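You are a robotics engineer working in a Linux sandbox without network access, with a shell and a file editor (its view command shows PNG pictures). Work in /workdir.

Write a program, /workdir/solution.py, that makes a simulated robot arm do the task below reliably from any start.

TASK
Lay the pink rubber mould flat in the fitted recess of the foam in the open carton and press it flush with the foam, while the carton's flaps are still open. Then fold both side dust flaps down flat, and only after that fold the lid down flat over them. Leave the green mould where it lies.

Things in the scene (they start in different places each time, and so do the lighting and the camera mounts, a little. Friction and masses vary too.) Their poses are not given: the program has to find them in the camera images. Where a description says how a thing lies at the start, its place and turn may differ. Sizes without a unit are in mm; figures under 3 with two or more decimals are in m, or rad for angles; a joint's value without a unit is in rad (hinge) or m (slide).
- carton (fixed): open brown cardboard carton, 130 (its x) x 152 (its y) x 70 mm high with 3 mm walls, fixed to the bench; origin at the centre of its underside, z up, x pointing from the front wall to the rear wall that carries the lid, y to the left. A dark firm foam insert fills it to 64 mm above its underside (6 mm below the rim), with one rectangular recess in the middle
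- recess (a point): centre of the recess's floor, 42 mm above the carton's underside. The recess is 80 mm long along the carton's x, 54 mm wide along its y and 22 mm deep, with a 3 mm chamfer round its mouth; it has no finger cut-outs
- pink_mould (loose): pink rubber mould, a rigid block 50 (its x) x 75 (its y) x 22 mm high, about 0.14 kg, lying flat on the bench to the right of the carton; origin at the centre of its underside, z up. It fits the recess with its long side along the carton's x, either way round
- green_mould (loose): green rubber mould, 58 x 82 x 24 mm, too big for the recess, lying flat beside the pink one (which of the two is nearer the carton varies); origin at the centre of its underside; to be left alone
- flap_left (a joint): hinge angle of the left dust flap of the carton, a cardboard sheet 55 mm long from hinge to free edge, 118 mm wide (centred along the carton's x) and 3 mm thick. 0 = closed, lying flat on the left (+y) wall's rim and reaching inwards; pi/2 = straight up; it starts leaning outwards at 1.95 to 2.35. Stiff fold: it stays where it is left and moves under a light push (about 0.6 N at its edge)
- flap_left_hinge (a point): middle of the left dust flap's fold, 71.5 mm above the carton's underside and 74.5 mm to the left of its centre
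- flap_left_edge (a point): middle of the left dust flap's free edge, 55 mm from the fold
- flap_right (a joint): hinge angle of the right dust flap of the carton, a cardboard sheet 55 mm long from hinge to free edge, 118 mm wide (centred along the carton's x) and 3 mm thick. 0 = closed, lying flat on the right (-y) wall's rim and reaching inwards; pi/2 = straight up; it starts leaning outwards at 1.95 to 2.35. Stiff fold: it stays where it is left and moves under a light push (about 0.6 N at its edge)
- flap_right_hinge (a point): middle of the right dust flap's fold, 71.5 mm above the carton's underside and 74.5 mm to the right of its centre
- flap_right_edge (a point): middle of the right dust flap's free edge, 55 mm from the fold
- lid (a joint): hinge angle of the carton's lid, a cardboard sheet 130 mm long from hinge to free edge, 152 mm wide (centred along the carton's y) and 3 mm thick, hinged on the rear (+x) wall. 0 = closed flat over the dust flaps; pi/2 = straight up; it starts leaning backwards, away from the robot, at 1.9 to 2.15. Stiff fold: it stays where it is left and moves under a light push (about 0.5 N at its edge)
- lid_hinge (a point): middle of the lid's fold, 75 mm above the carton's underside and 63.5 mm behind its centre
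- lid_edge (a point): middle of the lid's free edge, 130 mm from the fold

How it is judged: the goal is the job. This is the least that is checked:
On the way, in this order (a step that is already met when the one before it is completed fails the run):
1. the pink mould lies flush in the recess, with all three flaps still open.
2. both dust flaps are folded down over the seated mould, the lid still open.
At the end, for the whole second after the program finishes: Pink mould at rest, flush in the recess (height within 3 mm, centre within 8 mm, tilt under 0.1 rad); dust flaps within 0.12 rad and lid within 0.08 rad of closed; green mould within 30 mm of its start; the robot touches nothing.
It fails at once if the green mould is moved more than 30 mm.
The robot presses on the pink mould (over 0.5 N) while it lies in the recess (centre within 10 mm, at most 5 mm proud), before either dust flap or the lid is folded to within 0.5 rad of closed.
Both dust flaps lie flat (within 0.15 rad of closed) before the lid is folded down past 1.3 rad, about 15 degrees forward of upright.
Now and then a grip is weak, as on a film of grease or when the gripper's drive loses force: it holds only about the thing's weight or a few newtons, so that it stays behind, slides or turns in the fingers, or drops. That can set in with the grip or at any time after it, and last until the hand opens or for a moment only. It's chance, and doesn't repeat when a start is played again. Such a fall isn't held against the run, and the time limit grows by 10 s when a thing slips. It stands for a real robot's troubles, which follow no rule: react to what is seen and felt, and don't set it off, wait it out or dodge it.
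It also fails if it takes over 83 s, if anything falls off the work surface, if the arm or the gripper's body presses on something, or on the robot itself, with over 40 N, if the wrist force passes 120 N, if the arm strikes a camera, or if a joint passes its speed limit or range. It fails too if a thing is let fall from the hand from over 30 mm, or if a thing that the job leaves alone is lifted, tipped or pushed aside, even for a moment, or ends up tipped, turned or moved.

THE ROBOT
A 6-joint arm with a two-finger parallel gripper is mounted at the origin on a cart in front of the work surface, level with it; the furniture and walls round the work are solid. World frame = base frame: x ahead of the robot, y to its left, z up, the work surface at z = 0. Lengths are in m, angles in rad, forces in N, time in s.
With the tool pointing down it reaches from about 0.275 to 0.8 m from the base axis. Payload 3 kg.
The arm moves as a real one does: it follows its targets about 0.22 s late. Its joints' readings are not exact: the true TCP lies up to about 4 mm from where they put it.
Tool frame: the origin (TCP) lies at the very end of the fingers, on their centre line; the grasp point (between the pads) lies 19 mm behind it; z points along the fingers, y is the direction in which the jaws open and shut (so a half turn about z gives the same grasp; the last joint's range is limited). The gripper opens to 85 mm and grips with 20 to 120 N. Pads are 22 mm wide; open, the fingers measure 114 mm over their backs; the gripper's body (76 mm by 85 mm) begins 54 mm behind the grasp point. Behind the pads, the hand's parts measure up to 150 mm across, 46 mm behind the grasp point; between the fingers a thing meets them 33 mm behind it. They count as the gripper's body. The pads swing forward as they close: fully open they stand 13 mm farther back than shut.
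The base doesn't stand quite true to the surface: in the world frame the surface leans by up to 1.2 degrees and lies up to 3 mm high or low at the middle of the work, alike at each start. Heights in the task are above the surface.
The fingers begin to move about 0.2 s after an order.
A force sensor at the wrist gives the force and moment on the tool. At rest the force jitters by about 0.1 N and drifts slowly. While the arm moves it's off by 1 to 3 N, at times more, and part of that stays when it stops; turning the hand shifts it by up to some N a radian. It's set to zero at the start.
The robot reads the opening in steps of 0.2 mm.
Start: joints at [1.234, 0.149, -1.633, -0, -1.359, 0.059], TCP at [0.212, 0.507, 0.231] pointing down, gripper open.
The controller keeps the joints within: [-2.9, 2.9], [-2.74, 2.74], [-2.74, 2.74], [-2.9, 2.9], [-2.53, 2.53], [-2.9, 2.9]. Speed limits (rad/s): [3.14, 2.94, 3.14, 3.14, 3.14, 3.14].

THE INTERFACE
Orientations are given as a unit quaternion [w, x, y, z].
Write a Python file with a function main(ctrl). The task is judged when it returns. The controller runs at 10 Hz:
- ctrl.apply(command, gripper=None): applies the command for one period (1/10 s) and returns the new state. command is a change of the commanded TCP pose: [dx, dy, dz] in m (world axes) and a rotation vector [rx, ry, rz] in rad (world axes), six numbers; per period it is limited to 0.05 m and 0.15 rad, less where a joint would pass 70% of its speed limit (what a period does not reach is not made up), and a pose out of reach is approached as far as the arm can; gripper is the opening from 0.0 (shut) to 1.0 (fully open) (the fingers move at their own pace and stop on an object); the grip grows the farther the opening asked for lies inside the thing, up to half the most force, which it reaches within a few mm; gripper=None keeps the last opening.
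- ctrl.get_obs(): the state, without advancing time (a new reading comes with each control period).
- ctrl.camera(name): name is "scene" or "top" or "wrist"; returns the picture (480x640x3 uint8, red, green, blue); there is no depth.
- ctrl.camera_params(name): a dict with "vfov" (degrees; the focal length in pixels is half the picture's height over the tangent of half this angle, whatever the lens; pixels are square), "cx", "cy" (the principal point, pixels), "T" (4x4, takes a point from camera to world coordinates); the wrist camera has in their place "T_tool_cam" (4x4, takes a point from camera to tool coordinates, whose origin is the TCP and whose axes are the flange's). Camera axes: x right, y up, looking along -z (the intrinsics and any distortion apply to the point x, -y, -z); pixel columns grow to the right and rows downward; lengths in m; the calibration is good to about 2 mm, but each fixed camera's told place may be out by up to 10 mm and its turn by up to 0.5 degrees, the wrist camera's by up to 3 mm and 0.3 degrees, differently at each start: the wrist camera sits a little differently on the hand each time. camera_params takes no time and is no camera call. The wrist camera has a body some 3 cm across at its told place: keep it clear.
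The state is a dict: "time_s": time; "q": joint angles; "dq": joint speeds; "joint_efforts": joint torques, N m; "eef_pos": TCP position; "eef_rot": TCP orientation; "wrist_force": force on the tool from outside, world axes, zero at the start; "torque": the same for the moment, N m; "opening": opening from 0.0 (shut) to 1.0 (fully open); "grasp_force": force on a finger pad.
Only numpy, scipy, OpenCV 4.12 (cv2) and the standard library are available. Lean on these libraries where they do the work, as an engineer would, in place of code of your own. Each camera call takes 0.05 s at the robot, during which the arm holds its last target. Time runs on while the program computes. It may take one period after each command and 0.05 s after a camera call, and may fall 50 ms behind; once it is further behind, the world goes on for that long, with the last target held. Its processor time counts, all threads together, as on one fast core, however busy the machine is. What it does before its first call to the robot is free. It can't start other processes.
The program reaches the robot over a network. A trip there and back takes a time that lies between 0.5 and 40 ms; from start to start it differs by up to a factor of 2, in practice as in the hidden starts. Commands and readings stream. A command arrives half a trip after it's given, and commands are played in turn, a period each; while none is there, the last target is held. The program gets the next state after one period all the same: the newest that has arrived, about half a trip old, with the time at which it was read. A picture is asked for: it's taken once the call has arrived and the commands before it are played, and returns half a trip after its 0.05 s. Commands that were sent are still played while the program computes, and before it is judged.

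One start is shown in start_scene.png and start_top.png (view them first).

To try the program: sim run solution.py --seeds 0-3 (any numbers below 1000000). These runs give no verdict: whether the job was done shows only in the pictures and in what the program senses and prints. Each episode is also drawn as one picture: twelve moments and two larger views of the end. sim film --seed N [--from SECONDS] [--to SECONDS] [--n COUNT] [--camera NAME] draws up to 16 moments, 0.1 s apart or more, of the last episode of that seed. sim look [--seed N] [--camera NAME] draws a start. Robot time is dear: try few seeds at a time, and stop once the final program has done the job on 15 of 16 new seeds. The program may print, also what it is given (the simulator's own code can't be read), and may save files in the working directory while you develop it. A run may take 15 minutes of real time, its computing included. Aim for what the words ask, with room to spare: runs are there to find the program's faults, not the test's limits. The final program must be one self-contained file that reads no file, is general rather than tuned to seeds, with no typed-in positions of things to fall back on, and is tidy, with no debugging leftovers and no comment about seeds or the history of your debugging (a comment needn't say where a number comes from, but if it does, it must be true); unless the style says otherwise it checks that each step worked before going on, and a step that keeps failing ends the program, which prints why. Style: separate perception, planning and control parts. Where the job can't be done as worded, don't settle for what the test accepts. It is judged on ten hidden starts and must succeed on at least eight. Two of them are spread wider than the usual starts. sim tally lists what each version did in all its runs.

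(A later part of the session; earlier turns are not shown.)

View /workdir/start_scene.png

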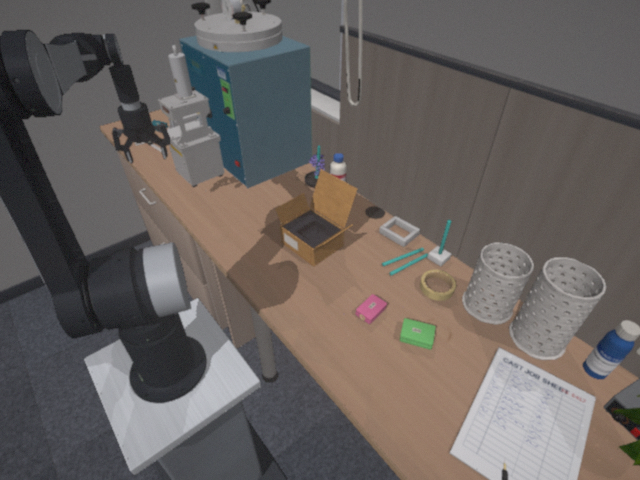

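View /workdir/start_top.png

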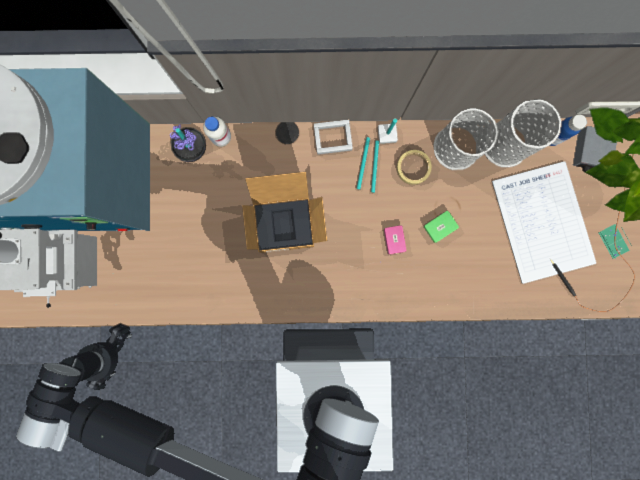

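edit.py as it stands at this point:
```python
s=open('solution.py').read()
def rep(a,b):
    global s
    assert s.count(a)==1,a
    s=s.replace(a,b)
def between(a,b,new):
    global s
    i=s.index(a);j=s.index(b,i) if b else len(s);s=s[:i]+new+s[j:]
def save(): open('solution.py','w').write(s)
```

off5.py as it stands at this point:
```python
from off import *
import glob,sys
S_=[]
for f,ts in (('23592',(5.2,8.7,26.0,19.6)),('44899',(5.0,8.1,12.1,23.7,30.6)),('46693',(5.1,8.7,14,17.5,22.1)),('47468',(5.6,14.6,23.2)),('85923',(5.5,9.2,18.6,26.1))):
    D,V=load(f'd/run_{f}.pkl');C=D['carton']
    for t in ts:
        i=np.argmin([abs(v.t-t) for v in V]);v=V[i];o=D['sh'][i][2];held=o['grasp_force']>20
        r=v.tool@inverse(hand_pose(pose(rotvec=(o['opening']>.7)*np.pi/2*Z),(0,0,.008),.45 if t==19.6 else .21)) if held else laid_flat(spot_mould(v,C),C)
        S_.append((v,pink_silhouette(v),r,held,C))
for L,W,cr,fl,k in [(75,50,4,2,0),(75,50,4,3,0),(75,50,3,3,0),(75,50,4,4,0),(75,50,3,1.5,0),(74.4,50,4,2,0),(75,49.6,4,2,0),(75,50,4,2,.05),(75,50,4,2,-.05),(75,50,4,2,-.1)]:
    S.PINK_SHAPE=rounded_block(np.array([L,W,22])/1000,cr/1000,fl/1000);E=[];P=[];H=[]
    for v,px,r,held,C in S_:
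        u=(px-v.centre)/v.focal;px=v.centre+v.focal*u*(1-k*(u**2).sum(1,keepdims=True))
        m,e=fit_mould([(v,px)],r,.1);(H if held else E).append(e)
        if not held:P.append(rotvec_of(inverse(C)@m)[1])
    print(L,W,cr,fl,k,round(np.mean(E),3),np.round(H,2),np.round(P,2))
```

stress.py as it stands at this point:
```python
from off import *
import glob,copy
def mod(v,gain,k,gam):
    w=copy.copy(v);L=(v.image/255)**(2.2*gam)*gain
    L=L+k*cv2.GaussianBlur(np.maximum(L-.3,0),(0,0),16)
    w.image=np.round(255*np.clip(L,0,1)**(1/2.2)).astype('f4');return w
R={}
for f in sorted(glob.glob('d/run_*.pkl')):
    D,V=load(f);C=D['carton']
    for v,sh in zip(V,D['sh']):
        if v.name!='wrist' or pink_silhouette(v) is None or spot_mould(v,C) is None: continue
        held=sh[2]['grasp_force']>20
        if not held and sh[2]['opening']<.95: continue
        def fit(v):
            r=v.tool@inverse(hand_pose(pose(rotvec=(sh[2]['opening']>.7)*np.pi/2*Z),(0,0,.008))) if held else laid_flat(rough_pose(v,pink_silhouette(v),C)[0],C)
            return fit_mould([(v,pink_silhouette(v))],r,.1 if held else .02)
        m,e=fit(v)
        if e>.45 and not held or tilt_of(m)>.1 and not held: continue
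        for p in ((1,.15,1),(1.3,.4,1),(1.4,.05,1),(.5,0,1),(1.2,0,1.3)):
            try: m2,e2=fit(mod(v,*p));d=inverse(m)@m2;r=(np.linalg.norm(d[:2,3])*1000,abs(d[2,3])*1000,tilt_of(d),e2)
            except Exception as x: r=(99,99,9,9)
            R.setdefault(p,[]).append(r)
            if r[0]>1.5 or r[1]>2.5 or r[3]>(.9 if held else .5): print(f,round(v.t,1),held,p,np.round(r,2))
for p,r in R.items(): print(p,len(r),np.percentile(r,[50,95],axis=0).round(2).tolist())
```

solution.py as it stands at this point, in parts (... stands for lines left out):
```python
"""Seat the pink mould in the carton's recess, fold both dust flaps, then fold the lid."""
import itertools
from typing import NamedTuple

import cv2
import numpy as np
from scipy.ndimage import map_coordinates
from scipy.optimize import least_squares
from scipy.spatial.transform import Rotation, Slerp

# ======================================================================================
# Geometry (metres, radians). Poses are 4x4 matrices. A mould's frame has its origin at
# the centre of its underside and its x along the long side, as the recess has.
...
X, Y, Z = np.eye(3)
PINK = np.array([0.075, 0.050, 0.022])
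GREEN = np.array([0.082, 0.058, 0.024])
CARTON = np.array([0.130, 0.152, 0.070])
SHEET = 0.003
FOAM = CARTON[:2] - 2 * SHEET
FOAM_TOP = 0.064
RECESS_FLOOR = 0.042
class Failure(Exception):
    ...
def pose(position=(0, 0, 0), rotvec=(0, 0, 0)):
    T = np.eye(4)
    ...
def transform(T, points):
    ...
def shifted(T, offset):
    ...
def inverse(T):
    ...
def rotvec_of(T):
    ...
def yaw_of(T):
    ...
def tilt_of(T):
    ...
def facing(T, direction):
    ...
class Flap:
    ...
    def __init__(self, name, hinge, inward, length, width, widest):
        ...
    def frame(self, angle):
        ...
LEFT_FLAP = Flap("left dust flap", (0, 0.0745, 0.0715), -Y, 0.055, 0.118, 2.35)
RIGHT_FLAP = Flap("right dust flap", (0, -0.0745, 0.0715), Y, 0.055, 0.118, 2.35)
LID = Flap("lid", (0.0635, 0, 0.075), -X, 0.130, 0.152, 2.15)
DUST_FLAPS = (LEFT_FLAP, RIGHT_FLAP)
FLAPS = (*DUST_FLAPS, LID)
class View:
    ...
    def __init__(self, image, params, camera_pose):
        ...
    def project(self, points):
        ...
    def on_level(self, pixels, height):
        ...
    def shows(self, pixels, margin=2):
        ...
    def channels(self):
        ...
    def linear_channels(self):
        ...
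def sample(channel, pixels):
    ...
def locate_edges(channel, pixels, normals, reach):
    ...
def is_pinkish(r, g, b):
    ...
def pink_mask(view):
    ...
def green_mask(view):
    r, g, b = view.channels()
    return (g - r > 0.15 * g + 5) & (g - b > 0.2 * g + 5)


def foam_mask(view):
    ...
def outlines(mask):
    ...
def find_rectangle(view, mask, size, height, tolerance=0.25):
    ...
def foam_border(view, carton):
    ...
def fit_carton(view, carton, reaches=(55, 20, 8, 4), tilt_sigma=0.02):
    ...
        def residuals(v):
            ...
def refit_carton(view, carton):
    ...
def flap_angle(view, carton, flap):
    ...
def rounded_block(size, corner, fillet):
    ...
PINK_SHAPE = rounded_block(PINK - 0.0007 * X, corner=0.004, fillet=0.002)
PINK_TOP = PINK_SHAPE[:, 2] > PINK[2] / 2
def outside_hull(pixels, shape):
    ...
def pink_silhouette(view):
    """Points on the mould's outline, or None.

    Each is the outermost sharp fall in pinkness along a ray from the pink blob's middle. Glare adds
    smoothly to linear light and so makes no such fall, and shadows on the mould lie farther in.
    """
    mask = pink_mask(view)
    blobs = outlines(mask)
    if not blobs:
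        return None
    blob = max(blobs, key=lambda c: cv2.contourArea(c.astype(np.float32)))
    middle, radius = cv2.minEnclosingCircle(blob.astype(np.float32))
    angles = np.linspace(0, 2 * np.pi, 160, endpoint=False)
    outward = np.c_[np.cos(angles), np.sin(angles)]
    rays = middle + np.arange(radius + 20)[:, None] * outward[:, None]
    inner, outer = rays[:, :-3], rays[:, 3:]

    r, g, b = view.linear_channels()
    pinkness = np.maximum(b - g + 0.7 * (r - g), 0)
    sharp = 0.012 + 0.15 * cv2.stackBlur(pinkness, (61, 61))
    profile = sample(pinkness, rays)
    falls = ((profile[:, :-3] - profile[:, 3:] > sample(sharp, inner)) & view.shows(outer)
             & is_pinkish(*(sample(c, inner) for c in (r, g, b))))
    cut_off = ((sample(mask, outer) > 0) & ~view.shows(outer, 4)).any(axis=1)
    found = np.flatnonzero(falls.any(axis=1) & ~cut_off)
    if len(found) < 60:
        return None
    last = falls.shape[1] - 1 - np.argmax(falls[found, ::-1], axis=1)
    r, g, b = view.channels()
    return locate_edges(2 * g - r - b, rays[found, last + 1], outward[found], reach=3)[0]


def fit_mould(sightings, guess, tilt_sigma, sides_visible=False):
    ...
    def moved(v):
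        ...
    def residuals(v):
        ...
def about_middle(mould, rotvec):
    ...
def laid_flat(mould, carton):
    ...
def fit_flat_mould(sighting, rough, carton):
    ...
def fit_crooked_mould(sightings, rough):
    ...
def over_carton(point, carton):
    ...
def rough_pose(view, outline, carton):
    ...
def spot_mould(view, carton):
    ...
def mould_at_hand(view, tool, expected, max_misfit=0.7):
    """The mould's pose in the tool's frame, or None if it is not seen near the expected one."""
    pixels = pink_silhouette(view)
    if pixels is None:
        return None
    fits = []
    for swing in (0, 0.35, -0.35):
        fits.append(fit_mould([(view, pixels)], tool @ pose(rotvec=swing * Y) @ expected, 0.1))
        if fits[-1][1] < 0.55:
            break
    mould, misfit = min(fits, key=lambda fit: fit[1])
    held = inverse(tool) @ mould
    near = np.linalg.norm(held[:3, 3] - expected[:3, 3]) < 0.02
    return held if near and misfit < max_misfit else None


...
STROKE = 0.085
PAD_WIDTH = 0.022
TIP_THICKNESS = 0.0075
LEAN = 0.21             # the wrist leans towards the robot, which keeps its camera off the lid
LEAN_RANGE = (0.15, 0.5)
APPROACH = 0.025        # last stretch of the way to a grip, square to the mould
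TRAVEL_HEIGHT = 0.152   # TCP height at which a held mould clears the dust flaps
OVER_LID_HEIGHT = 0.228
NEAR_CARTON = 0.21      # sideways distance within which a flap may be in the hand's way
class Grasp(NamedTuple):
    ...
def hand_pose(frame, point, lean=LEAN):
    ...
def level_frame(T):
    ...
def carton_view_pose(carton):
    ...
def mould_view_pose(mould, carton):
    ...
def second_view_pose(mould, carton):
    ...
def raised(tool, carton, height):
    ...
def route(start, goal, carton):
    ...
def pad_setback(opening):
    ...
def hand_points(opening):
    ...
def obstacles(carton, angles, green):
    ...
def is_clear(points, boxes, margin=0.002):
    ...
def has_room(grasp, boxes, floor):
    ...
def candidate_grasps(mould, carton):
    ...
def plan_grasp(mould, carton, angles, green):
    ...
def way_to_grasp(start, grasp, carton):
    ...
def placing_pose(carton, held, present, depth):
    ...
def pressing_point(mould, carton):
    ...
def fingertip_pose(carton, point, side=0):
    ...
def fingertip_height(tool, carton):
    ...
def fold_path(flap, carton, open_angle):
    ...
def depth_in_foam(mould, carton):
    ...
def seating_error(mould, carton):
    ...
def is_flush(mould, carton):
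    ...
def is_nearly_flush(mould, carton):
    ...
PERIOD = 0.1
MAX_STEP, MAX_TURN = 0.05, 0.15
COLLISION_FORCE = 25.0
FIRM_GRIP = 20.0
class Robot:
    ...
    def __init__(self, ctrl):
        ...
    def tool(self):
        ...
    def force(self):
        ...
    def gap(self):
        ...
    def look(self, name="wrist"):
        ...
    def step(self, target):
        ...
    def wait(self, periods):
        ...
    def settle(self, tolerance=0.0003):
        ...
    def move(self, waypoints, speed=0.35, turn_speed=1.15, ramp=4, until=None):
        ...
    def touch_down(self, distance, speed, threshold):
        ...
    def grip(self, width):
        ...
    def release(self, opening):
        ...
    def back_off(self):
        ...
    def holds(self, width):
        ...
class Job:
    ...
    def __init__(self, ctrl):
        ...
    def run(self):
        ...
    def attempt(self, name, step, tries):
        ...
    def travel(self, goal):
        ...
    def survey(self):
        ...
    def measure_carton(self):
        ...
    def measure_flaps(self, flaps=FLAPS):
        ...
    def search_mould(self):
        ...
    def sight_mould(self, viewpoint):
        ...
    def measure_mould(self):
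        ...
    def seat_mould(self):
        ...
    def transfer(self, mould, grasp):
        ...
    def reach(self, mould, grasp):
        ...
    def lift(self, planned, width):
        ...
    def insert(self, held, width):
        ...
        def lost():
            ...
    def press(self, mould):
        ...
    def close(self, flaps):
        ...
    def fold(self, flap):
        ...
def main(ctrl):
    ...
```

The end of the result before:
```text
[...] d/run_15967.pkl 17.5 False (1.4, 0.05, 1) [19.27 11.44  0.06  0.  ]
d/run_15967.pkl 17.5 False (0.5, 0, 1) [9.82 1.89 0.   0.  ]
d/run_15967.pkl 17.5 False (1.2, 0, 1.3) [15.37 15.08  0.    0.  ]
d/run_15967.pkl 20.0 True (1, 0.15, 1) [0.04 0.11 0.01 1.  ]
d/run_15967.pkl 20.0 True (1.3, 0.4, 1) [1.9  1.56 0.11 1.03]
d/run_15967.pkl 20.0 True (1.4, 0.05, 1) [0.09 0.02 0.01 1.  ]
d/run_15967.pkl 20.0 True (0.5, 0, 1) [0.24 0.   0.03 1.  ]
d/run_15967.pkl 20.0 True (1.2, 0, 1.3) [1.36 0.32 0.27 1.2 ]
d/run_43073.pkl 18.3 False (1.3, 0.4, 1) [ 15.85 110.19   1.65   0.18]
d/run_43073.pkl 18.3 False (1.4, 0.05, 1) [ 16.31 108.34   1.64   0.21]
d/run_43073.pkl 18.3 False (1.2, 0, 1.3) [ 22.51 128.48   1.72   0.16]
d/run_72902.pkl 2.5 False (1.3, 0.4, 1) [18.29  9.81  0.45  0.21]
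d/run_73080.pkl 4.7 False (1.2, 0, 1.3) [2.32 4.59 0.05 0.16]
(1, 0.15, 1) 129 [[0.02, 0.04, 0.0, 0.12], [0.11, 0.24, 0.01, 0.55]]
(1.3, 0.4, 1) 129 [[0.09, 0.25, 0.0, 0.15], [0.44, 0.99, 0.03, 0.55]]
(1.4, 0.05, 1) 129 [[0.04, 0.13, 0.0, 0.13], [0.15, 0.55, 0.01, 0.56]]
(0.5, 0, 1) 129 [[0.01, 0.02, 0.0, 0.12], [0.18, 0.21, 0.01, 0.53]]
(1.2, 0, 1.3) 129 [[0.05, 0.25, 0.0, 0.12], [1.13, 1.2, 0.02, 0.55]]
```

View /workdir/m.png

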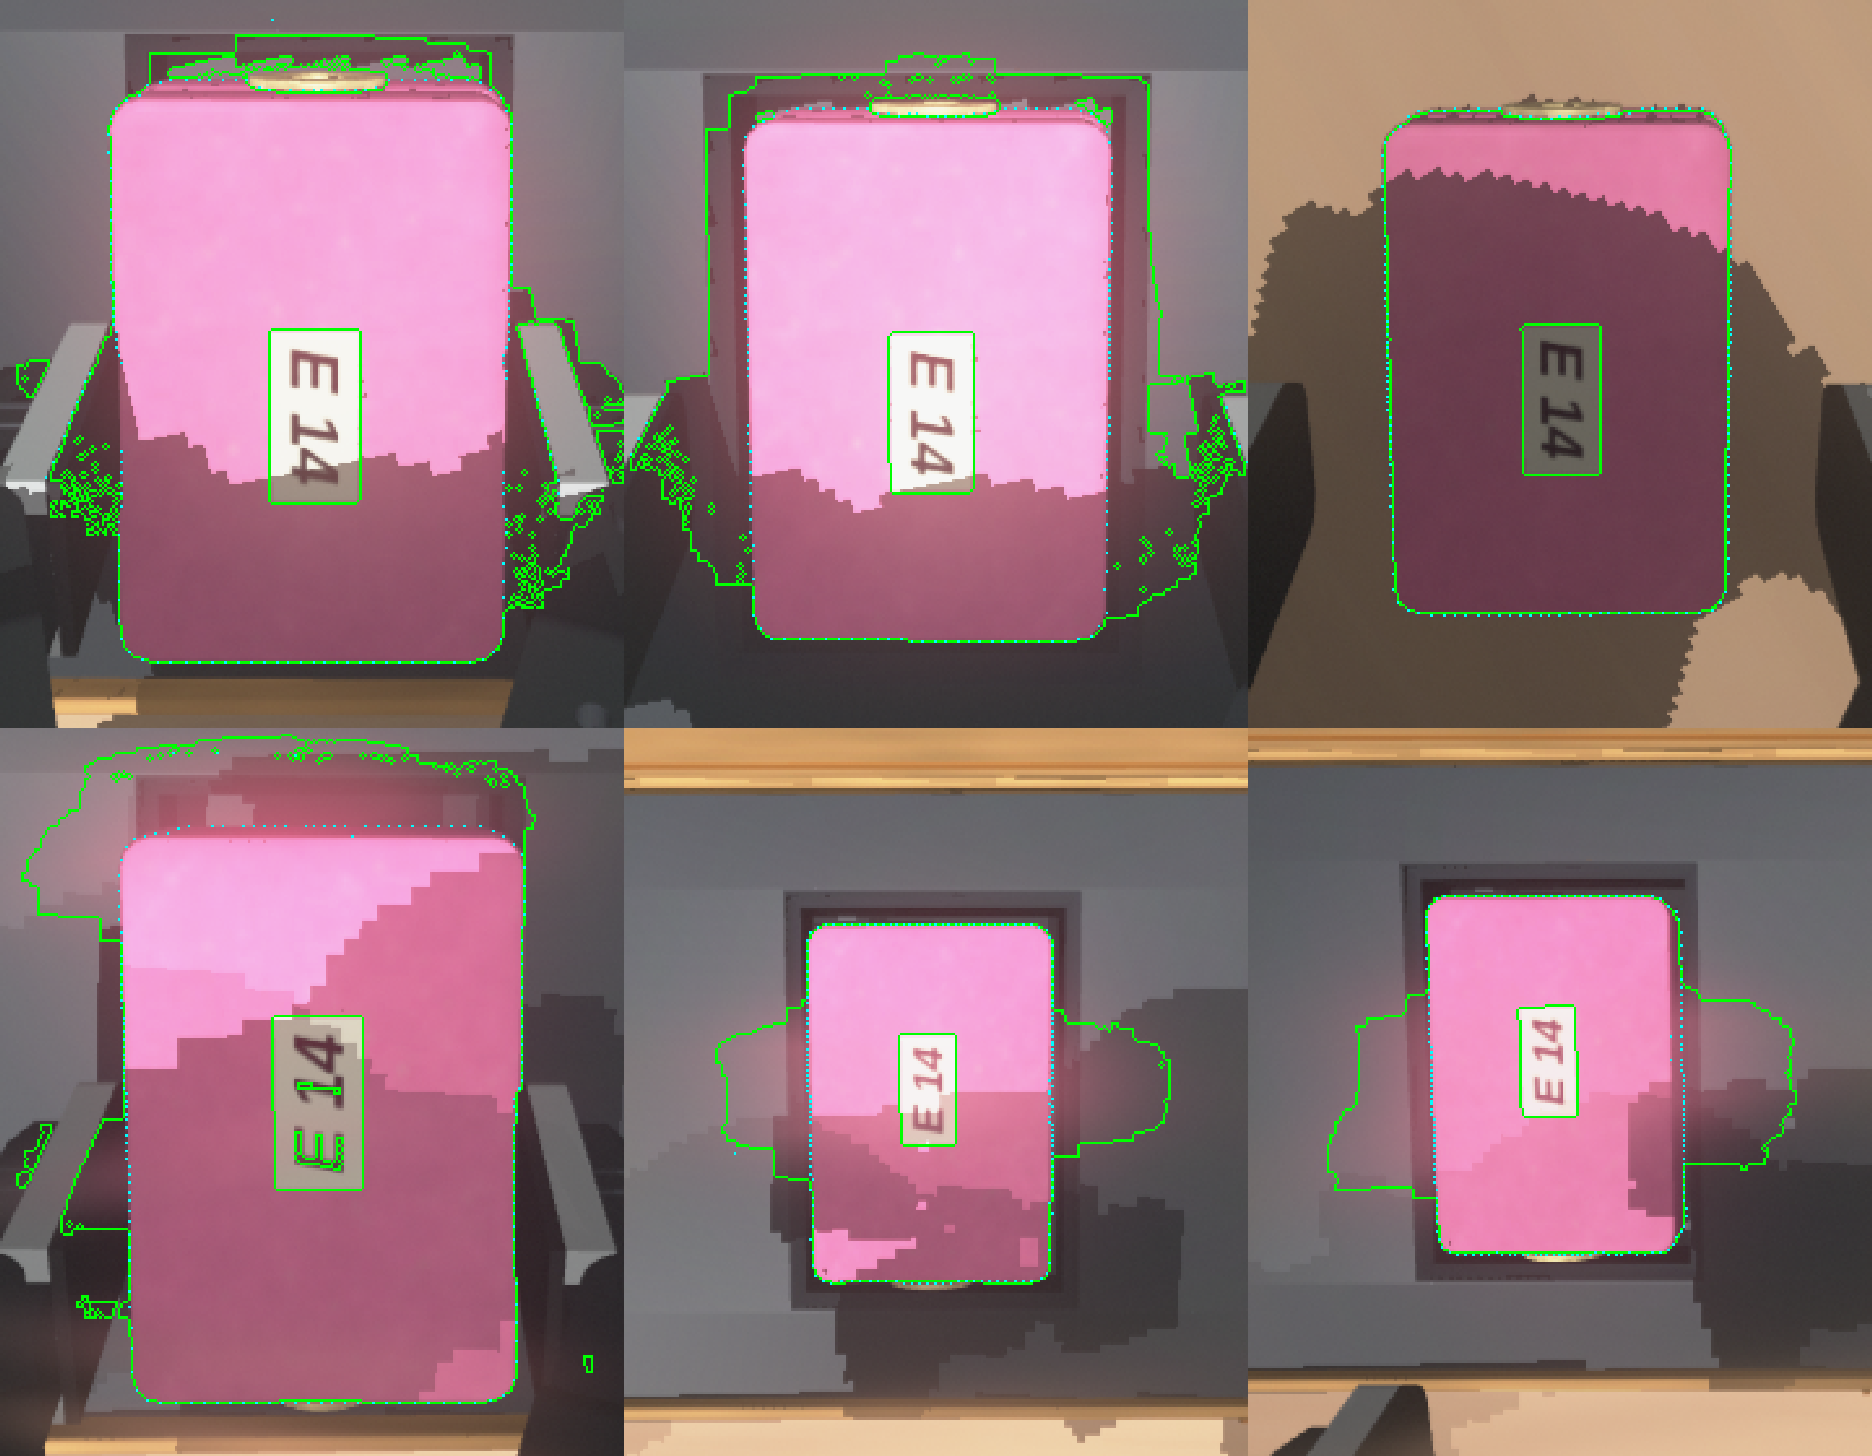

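```bash
cd /workdir; python3 - <<'E'
from edit import *
rep('''    r, g, b = view.channels()
    return locate_edges(2 * g - r - b, rays[found, last + 1], outward[found], reach=3)[0]
''','''    in_line = np.abs(last - median_filter(last, 15, mode="wrap")) <= 0.07 * last + 2
    found, last = found[in_line], last[in_line]
    r, g, b = view.channels()
    return locate_edges(2 * g - r - b, rays[found, last + 1], outward[found], reach=3)[0]
''')
rep("import map_coordinates","import map_coordinates, median_filter")
between("    fits = []\n    for swing","    held = inverse(tool) @ mould",'''    mould, misfit = fit_mould([(view, pixels)], tool @ expected, 0.1)
    for swing in (0.35, -0.35):     # it may have turned between the pads
        if misfit > 0.65:
            turned = fit_mould([(view, pixels)], tool @ pose(rotvec=swing * Y) @ expected, 0.1)
            if turned[1] < misfit - 0.15:
                mould, misfit = turned
''')
save()
E
python3 stress.py; cat > stress2.py <<'E'
exec(open('stress.py').read().split('R={}')[0])
for f,a,b in (('23592',14.1,15.2),('43073',17.2,18.3)):
    D,V=load(f'd/run_{f}.pkl');C=D['carton'];P=[min(V,key=lambda v:abs(v.t-t)) for t in (a,b)];P=[(v,pink_silhouette(v)) for v in P]
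    r=rough_pose(*P[0],C)[0];print(f,fit_flat_mould(P[0],r,C) is not None,s(inverse(C)@fit_crooked_mould(P,r)))
n=0
for f in sorted(glob.glob('d/run_*.pkl')):
    D,V=load(f);C=D['carton']
    for i,v in enumerate(V):
        p=transform(inverse(C),v.tool[:3,3])
        if v.name!='wrist' or abs(p[1])>.02 or p[2]<.19: continue
        A=[flap_angle(v,C,k) for k in FLAPS];ks=[2] if A[2]<.3 else [0,1,2]
        for m in ((1.3,.4,1),(.5,0,1),(1.2,.1,1.3),(1.1,.2,.8)):
            w=mod(v,*m);n+=1
            for k in ks:
                a=flap_angle(w,C,FLAPS[k])
                if abs(a-A[k])>.09: print(f,round(v.t,1),m,k,A[k],a)
            if i==1:
                try:e=np.linalg.norm((fit_carton(w,shifted(C,(.012,-.012,0)))-C)[:3,3])
                except Failure as x:e=1
                if e>.0015: print('carton',f,m,e)
print(n)
E
python3 stress2.py
```

```text
d/run_11425.pkl 14.3 False (1.2, 0, 1.3) [1.73 2.81 0.02 0.17]
d/run_11425.pkl 23.3 False (1.2, 0, 1.3) [2.05 3.77 0.04 0.15]
d/run_11425.pkl 32.3 False (1.2, 0, 1.3) [2.24 3.73 0.04 0.12]
d/run_15967.pkl 17.5 False (1, 0.15, 1) [1.88 3.13 0.   0.  ]
d/run_15967.pkl 17.5 False (1.3, 0.4, 1) [18.6  36.29  0.19  0.  ]
d/run_15967.pkl 17.5 False (1.4, 0.05, 1) [19.27 11.44  0.06  0.  ]
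d/run_15967.pkl 17.5 False (0.5, 0, 1) [9.82 1.89 0.   0.  ]
d/run_15967.pkl 17.5 False (1.2, 0, 1.3) [15.37 15.08  0.    0.  ]
d/run_15967.pkl 20.0 True (1, 0.15, 1) [0.04 0.11 0.01 1.  ]
d/run_15967.pkl 20.0 True (1.3, 0.4, 1) [1.9  1.56 0.11 1.03]
d/run_15967.pkl 20.0 True (1.4, 0.05, 1) [0.09 0.02 0.01 1.  ]
d/run_15967.pkl 20.0 True (0.5, 0, 1) [0.24 0.   0.03 1.  ]
d/run_15967.pkl 20.0 True (1.2, 0, 1.3) [1.36 0.32 0.27 1.2 ]
d/run_73080.pkl 4.7 False (1.2, 0, 1.3) [2.33 4.6  0.05 0.13]
(1, 0.15, 1) 129 [[0.02, 0.04, 0.0, 0.12], [0.1, 0.24, 0.01, 0.53]]
(1.3, 0.4, 1) 129 [[0.09, 0.25, 0.0, 0.14], [0.38, 0.86, 0.02, 0.55]]
(1.4, 0.05, 1) 129 [[0.04, 0.13, 0.0, 0.12], [0.15, 0.52, 0.01, 0.53]]
(0.5, 0, 1) 129 [[0.01, 0.02, 0.0, 0.12], [0.16, 0.2, 0.01, 0.53]]
(1.2, 0, 1.3) 129 [[0.05, 0.25, 0.0, 0.12], [0.81, 0.59, 0.01, 0.54]]
23592 False [-2.8 -4.9 52.6] [-0.413 -0.015 -0.004]
43073 True [-0.4  1.5 41.5] [ 0.049 -0.011  0.001]
228
```

```bash
cd /workdir; python3 -m pyflakes solution.py 2>&1|head -3; md5sum solution.py; sim run solution.py --seeds 1015,1016 | grep -v drawn; sim run solution.py --seeds 2001-2008 | grep -v "printed:"
```

```text
dd8b5e8cf42a1cf06129106488506cf2  solution.py
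seed 1015: ran (46.98 s, 0.7 s of it while the program computed)
  peaks (forces smoothed over 0.04 s; joint_speed as a share of its limit): {'wrist_N': 23.95, 'joint_speed': 0.61}
  printed:
    Done: the mould is seated and the carton is shut.
seed 1016: ran (47.1 s, 0.67 s of it while the program computed)
  peaks (forces smoothed over 0.04 s; joint_speed as a share of its limit): {'wrist_N': 24.46, 'joint_speed': 0.26}
  printed:
    Done: the mould is seated and the carton is shut.
2 run
seed 2001: ran (58.49 s, 0.68 s of it while the program computed)
  peaks (forces smoothed over 0.04 s; joint_speed as a share of its limit): {'wrist_N': 21.05, 'joint_speed': 0.59}
    seating the mould: the grip did not hold
    seating the mould: the grip did not hold
    Done: the mould is seated and the carton is shut.
seed 2002: ran (48.13 s, 0.67 s of it while the program computed)
  peaks (forces smoothed over 0.04 s; joint_speed as a share of its limit): {'wrist_N': 21.63, 'joint_speed': 0.69}
    Done: the mould is seated and the carton is shut.
seed 2003: ran (45.28 s, 0.62 s of it while the program computed)
  peaks (forces smoothed over 0.04 s; joint_speed as a share of its limit): {'wrist_N': 22.83, 'joint_speed': 0.44}
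    Done: the mould is seated and the carton is shut.
seed 2004: ran (46.8 s, 0.58 s of it while the program computed)
  peaks (forces smoothed over 0.04 s; joint_speed as a share of its limit): {'wrist_N': 19.64, 'joint_speed': 0.68}
    Done: the mould is seated and the carton is shut.
seed 2005: ran (46.15 s, 0.71 s of it while the program computed)
  peaks (forces smoothed over 0.04 s; joint_speed as a share of its limit): {'wrist_N': 15.7, 'joint_speed': 0.63}
    Done: the mould is seated and the carton is shut.
seed 2006: ran (46.58 s, 0.88 s of it while the program computed)
  peaks (forces smoothed over 0.04 s; joint_speed as a share of its limit): {'wrist_N': 22.27, 'joint_speed': 0.6}
    Done: the mould is seated and the carton is shut.
seed 2007: ran (45.23 s, 0.62 s of it while the program computed)
  peaks (forces smoothed over 0.04 s; joint_speed as a share of its limit): {'wrist_N': 14.55, 'joint_speed': 0.59}
    Done: the mould is seated and the carton is shut.
seed 2008: ran (47.74 s, 0.6 s of it while the program computed)
  peaks (forces smoothed over 0.04 s; joint_speed as a share of its limit): {'wrist_N': 24.99, 'joint_speed': 0.64}
    Done: the mould is seated and the carton is shut.
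seed 2001 drawn, picture: /workdir/pics/film_56_2001.png
seed 2002 drawn, picture: /workdir/pics/film_56_2002.png
seed 2003 drawn, picture: /workdir/pics/film_56_2003.png
seed 2004 drawn, picture: /workdir/pics/film_56_2004.png
seed 2005 drawn, picture: /workdir/pics/film_56_2005.png
seed 2006 drawn, picture: /workdir/pics/film_56_2006.png
seed 2007 drawn, picture: /workdir/pics/film_56_2007.png
seed 2008 drawn, picture: /workdir/pics/film_56_2008.png
8 run
```

```bash
cd /workdir; sim run solution.py --seeds 2009-2016 | grep -v "printed:\|drawn"; python3 - <<'E'
import cv2,glob,numpy as np
T=[]
for s in range(2001,2017):
    im=cv2.imread(sorted(glob.glob(f'pics/film_*_{s}.png'))[-1])
    a=im[40:225,80:260];e=im[490:675,980:1160];w=cv2.resize(im[735:1015,140:440],(180,185))
    t=np.hstack([a,e,w]).copy();t=cv2.convertScaleAbs(t,alpha=1.35);cv2.putText(t,str(s),(2,180),0,.6,(0,255,255),2);T.append(t)
T+=[T[0]*0]*2
cv2.imwrite('m.png',np.vstack([np.hstack(T[i:i+3]) for i in range(0,18,3)]))
E
sim tally solution.py | tail -15
```

View /workdir/m.png

```text
seed 2009: ran (48.52 s, 1.02 s of it while the program computed)
  peaks (forces smoothed over 0.04 s; joint_speed as a share of its limit): {'wrist_N': 25.84, 'joint_speed': 0.68}
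    Done: the mould is seated and the carton is shut.
seed 2010: ran (54.55 s, 1.13 s of it while the program computed)
  peaks (forces smoothed over 0.04 s; joint_speed as a share of its limit): {'wrist_N': 14.73, 'joint_speed': 0.53}
    seating the mould: the mould slipped on the way
    Done: the mould is seated and the carton is shut.
seed 2011: ran (46.38 s, 1.01 s of it while the program computed)
  peaks (forces smoothed over 0.04 s; joint_speed as a share of its limit): {'wrist_N': 18.06, 'joint_speed': 0.36}
    Done: the mould is seated and the carton is shut.
seed 2012: ran (47.57 s, 0.86 s of it while the program computed)
  peaks (forces smoothed over 0.04 s; joint_speed as a share of its limit): {'wrist_N': 22.65, 'joint_speed': 0.31}
    Done: the mould is seated and the carton is shut.
seed 2013: ran (46.95 s, 0.9 s of it while the program computed)
  peaks (forces smoothed over 0.04 s; joint_speed as a share of its limit): {'wrist_N': 24.28, 'joint_speed': 0.41}
    Done: the mould is seated and the carton is shut.
seed 2014: ran (44.53 s, 0.88 s of it while the program computed)
  peaks (forces smoothed over 0.04 s; joint_speed as a share of its limit): {'wrist_N': 15.31, 'joint_speed': 0.28}
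    Done: the mould is seated and the carton is shut.
seed 2015: ran (47.42 s, 0.91 s of it while the program computed)
  peaks (forces smoothed over 0.04 s; joint_speed as a share of its limit): {'wrist_N': 14.64, 'joint_speed': 0.44}
    Done: the mould is seated and the carton is shut.
seed 2016: ran (47.16 s, 0.8 s of it while the program computed)
  peaks (forces smoothed over 0.04 s; joint_speed as a share of its limit): {'wrist_N': 24.23, 'joint_speed': 0.48}
    Done: the mould is seated and the carton is shut.
8 run
versions 1-10: 16 runs
version 11, dev.py: 3 runs, on seeds 9,14,26; peak wrist force 30 N, highest fall 3 mm, largest shift of a thing to be left alone 0 mm
version 12, dev.py: 1 runs, on seeds 4; peak wrist force 29 N, highest fall 63 mm, largest shift of a thing to be left alone 0 mm
version 13, dev.py: 1 runs, on seeds 7; peak wrist force 26 N, highest fall 123 mm, largest shift of a thing to be left alone 0 mm
version 14, dev.py: 2 runs, on seeds 10,12; peak wrist force 70 N, highest fall 122 mm, largest shift of a thing to be left alone 0 mm
version 15, dev.py: 1 runs, on seeds 10; peak wrist force 16 N, highest fall 98 mm, largest shift of a thing to be left alone 0 mm
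version 16, dev.py: 1 runs, on seeds 6; peak wrist force 31 N, highest fall 27 mm, largest shift of a thing to be left alone 0 mm
version 17, dev.py: 1 runs, on seeds 6; peak wrist force 25 N, highest fall 29 mm, largest shift of a thing to be left alone 0 mm
version 18, dev.py: 1 runs, on seeds 9; peak wrist force 22 N, highest fall 5 mm, largest shift of a thing to be left alone 0 mm
version 19, solution.py: 16 runs, on seeds 1001-1016; peak wrist force 25 N, highest fall 6 mm, largest shift of a thing to be left alone 0 mm
version 20, dev.py: 2 runs, on seeds 1015-1016; peak wrist force 24 N, highest fall 5 mm, largest shift of a thing to be left alone 0 mm
version 21, dev.py: 1 runs, on seeds 1015; peak wrist force 24 N, highest fall 4 mm, largest shift of a thing to be left alone 0 mm
version 22, solution.py as it stands: 18 runs, on seeds 1015-1016,2001-2016; peak wrist force 26 N, highest fall 6 mm, largest shift of a thing to be left alone 0 mm
```

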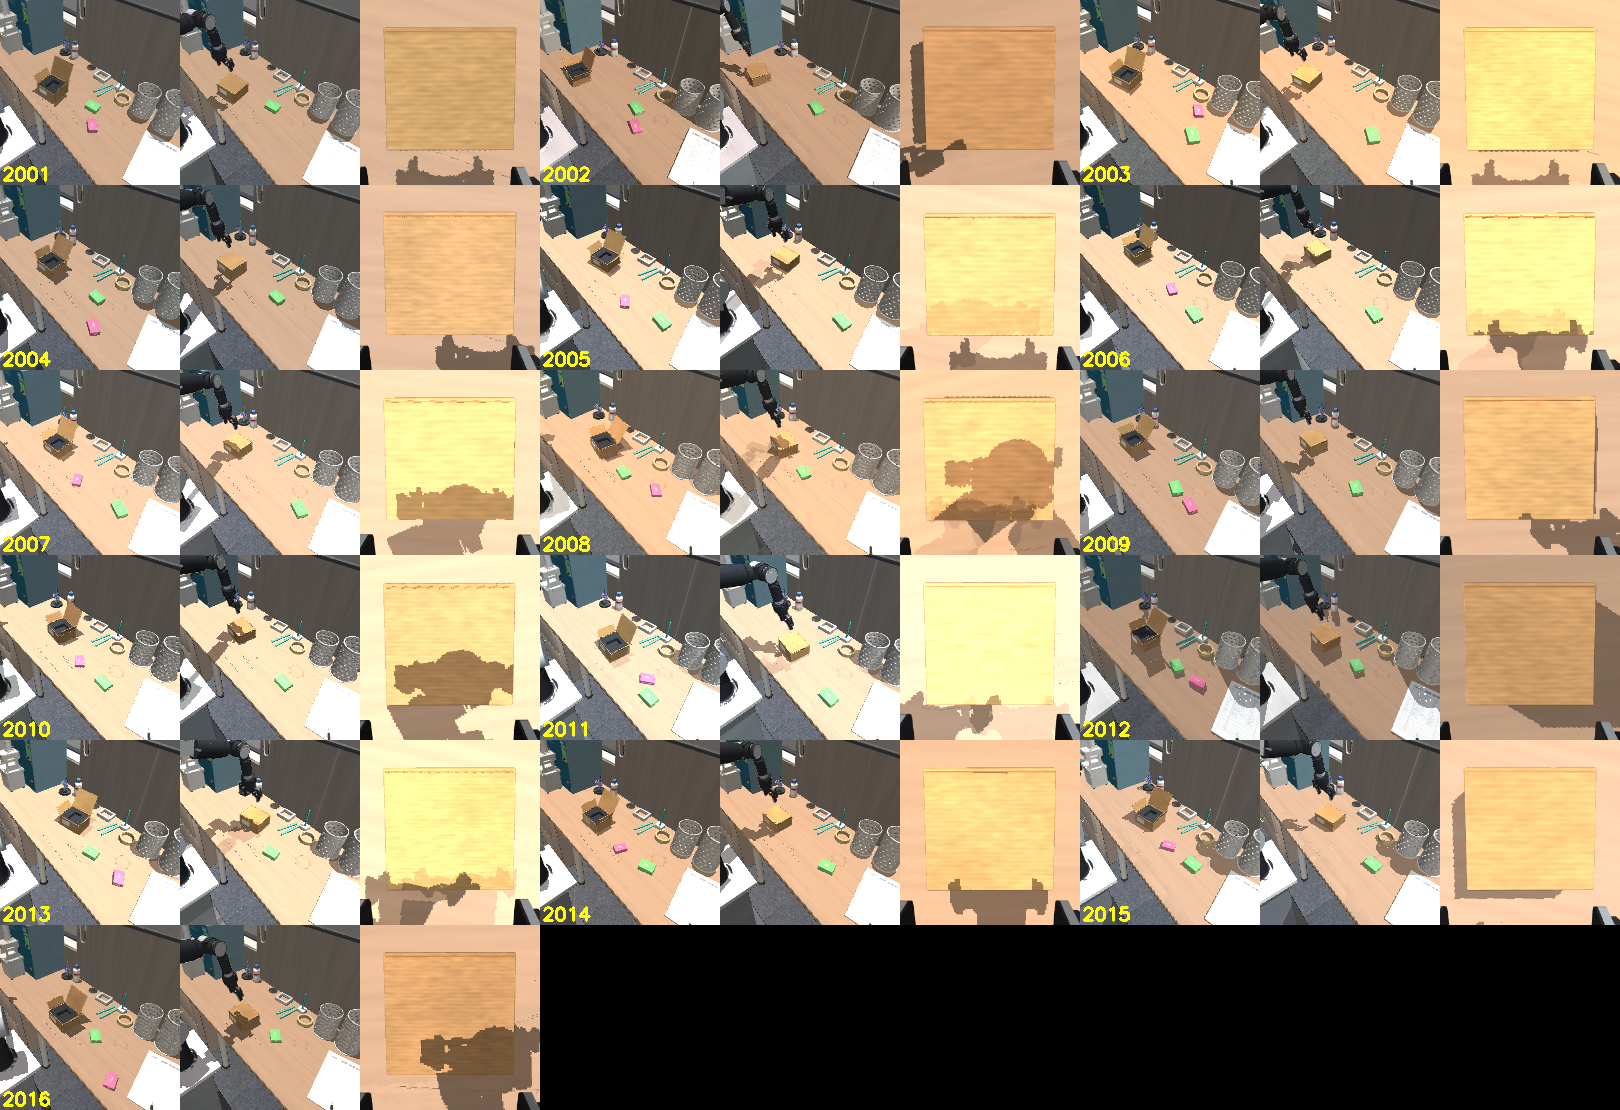

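```bash
cd /workdir; a=$(sim film --seed 2010 --from 8.5 --to 27.5 --n 16 --camera wrist | awk '{print $2}'); b=$(sim film --seed 2001 --from 8 --to 16.5 --n 12 --camera wrist| awk '{print $2}'); python3 -c "
import cv2,numpy as np;cv2.imwrite('m.png',np.vstack([cv2.imread('$a'),cv2.imread('$b')]))"; md5sum solution.py; grep -n -i "seed\|open(\|debug\|pickle" solution.py; wc -l solution.py; sed -n 1,20p solution.py
```

View /workdir/m.png

```text
dd8b5e8cf42a1cf06129106488506cf2  solution.py
1012 solution.py
"""Seat the pink mould in the carton's recess, fold both dust flaps, then fold the lid."""
import itertools
from typing import NamedTuple

import cv2
import numpy as np
from scipy.ndimage import map_coordinates, median_filter
from scipy.optimize import least_squares
from scipy.spatial.transform import Rotation, Slerp

# ======================================================================================
# Geometry (metres, radians). Poses are 4x4 matrices. A mould's frame has its origin at
# the centre of its underside and its x along the long side, as the recess has.
# ======================================================================================
X, Y, Z = np.eye(3)
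PINK = np.array([0.075, 0.050, 0.022])
GREEN = np.array([0.082, 0.058, 0.024])
CARTON = np.array([0.130, 0.152, 0.070])
SHEET = 0.003
FOAM = CARTON[:2] - 2 * SHEET
```

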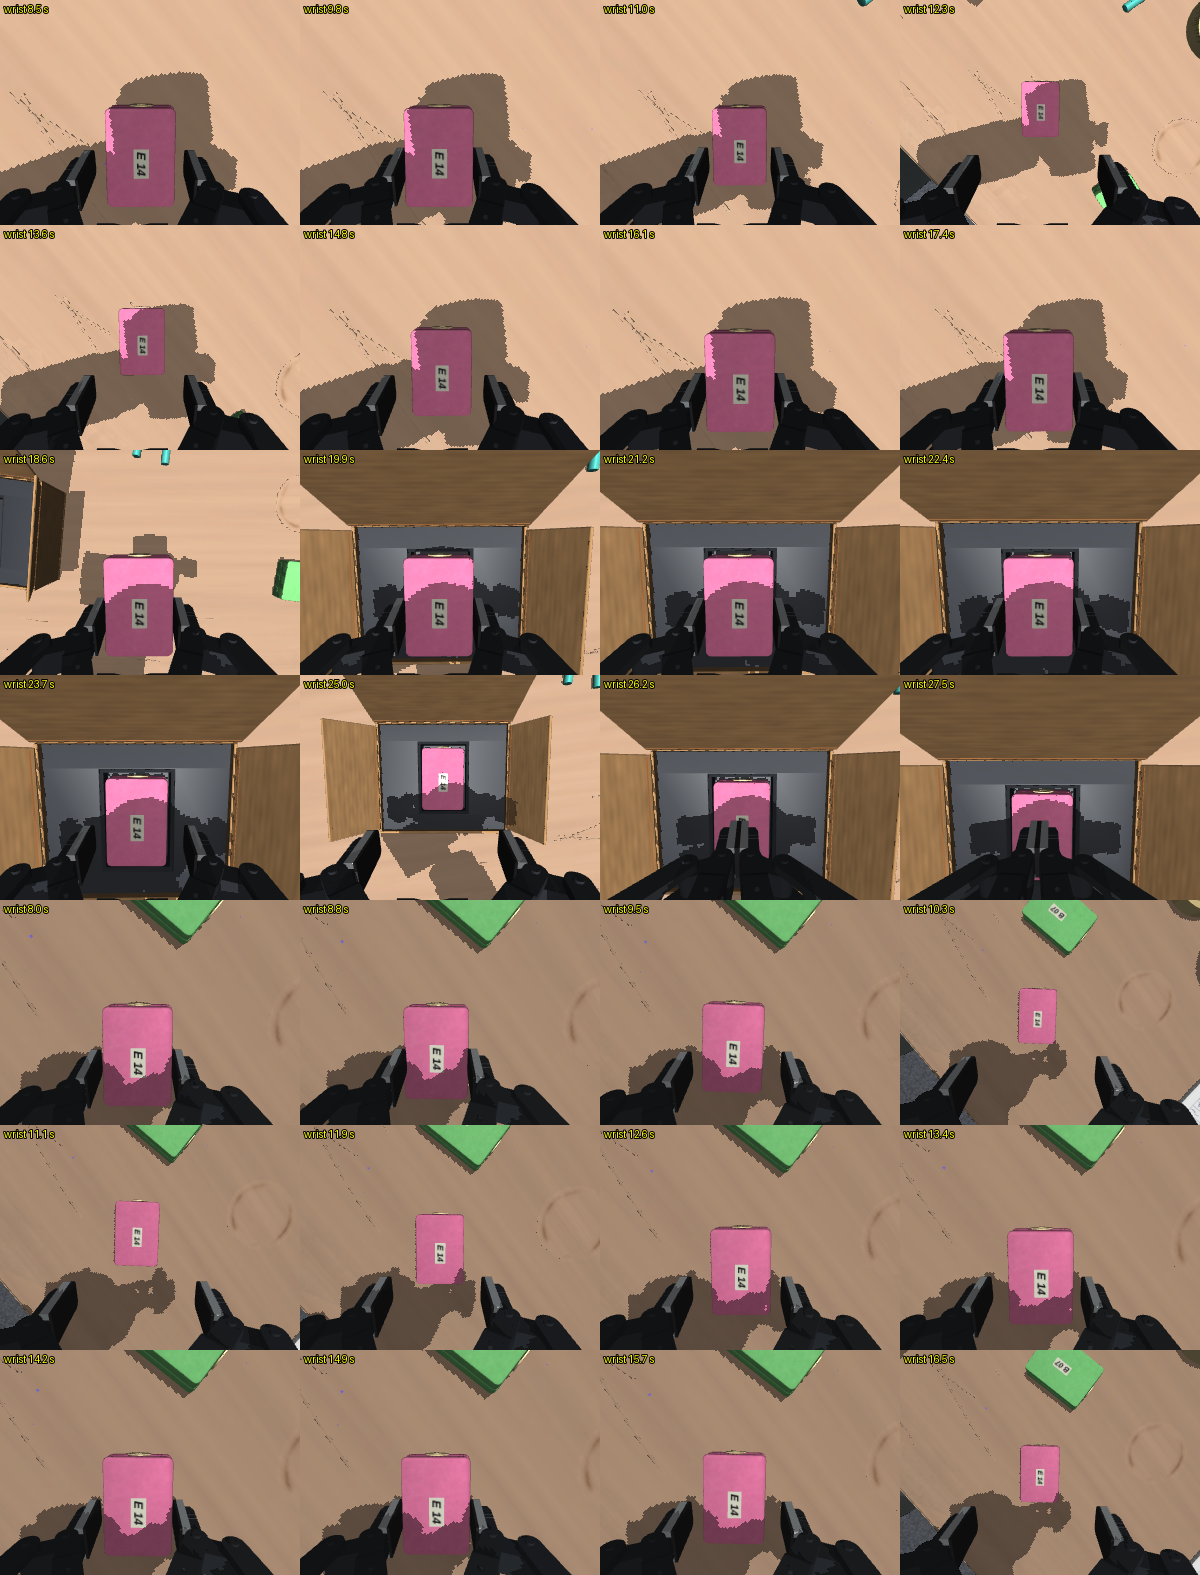

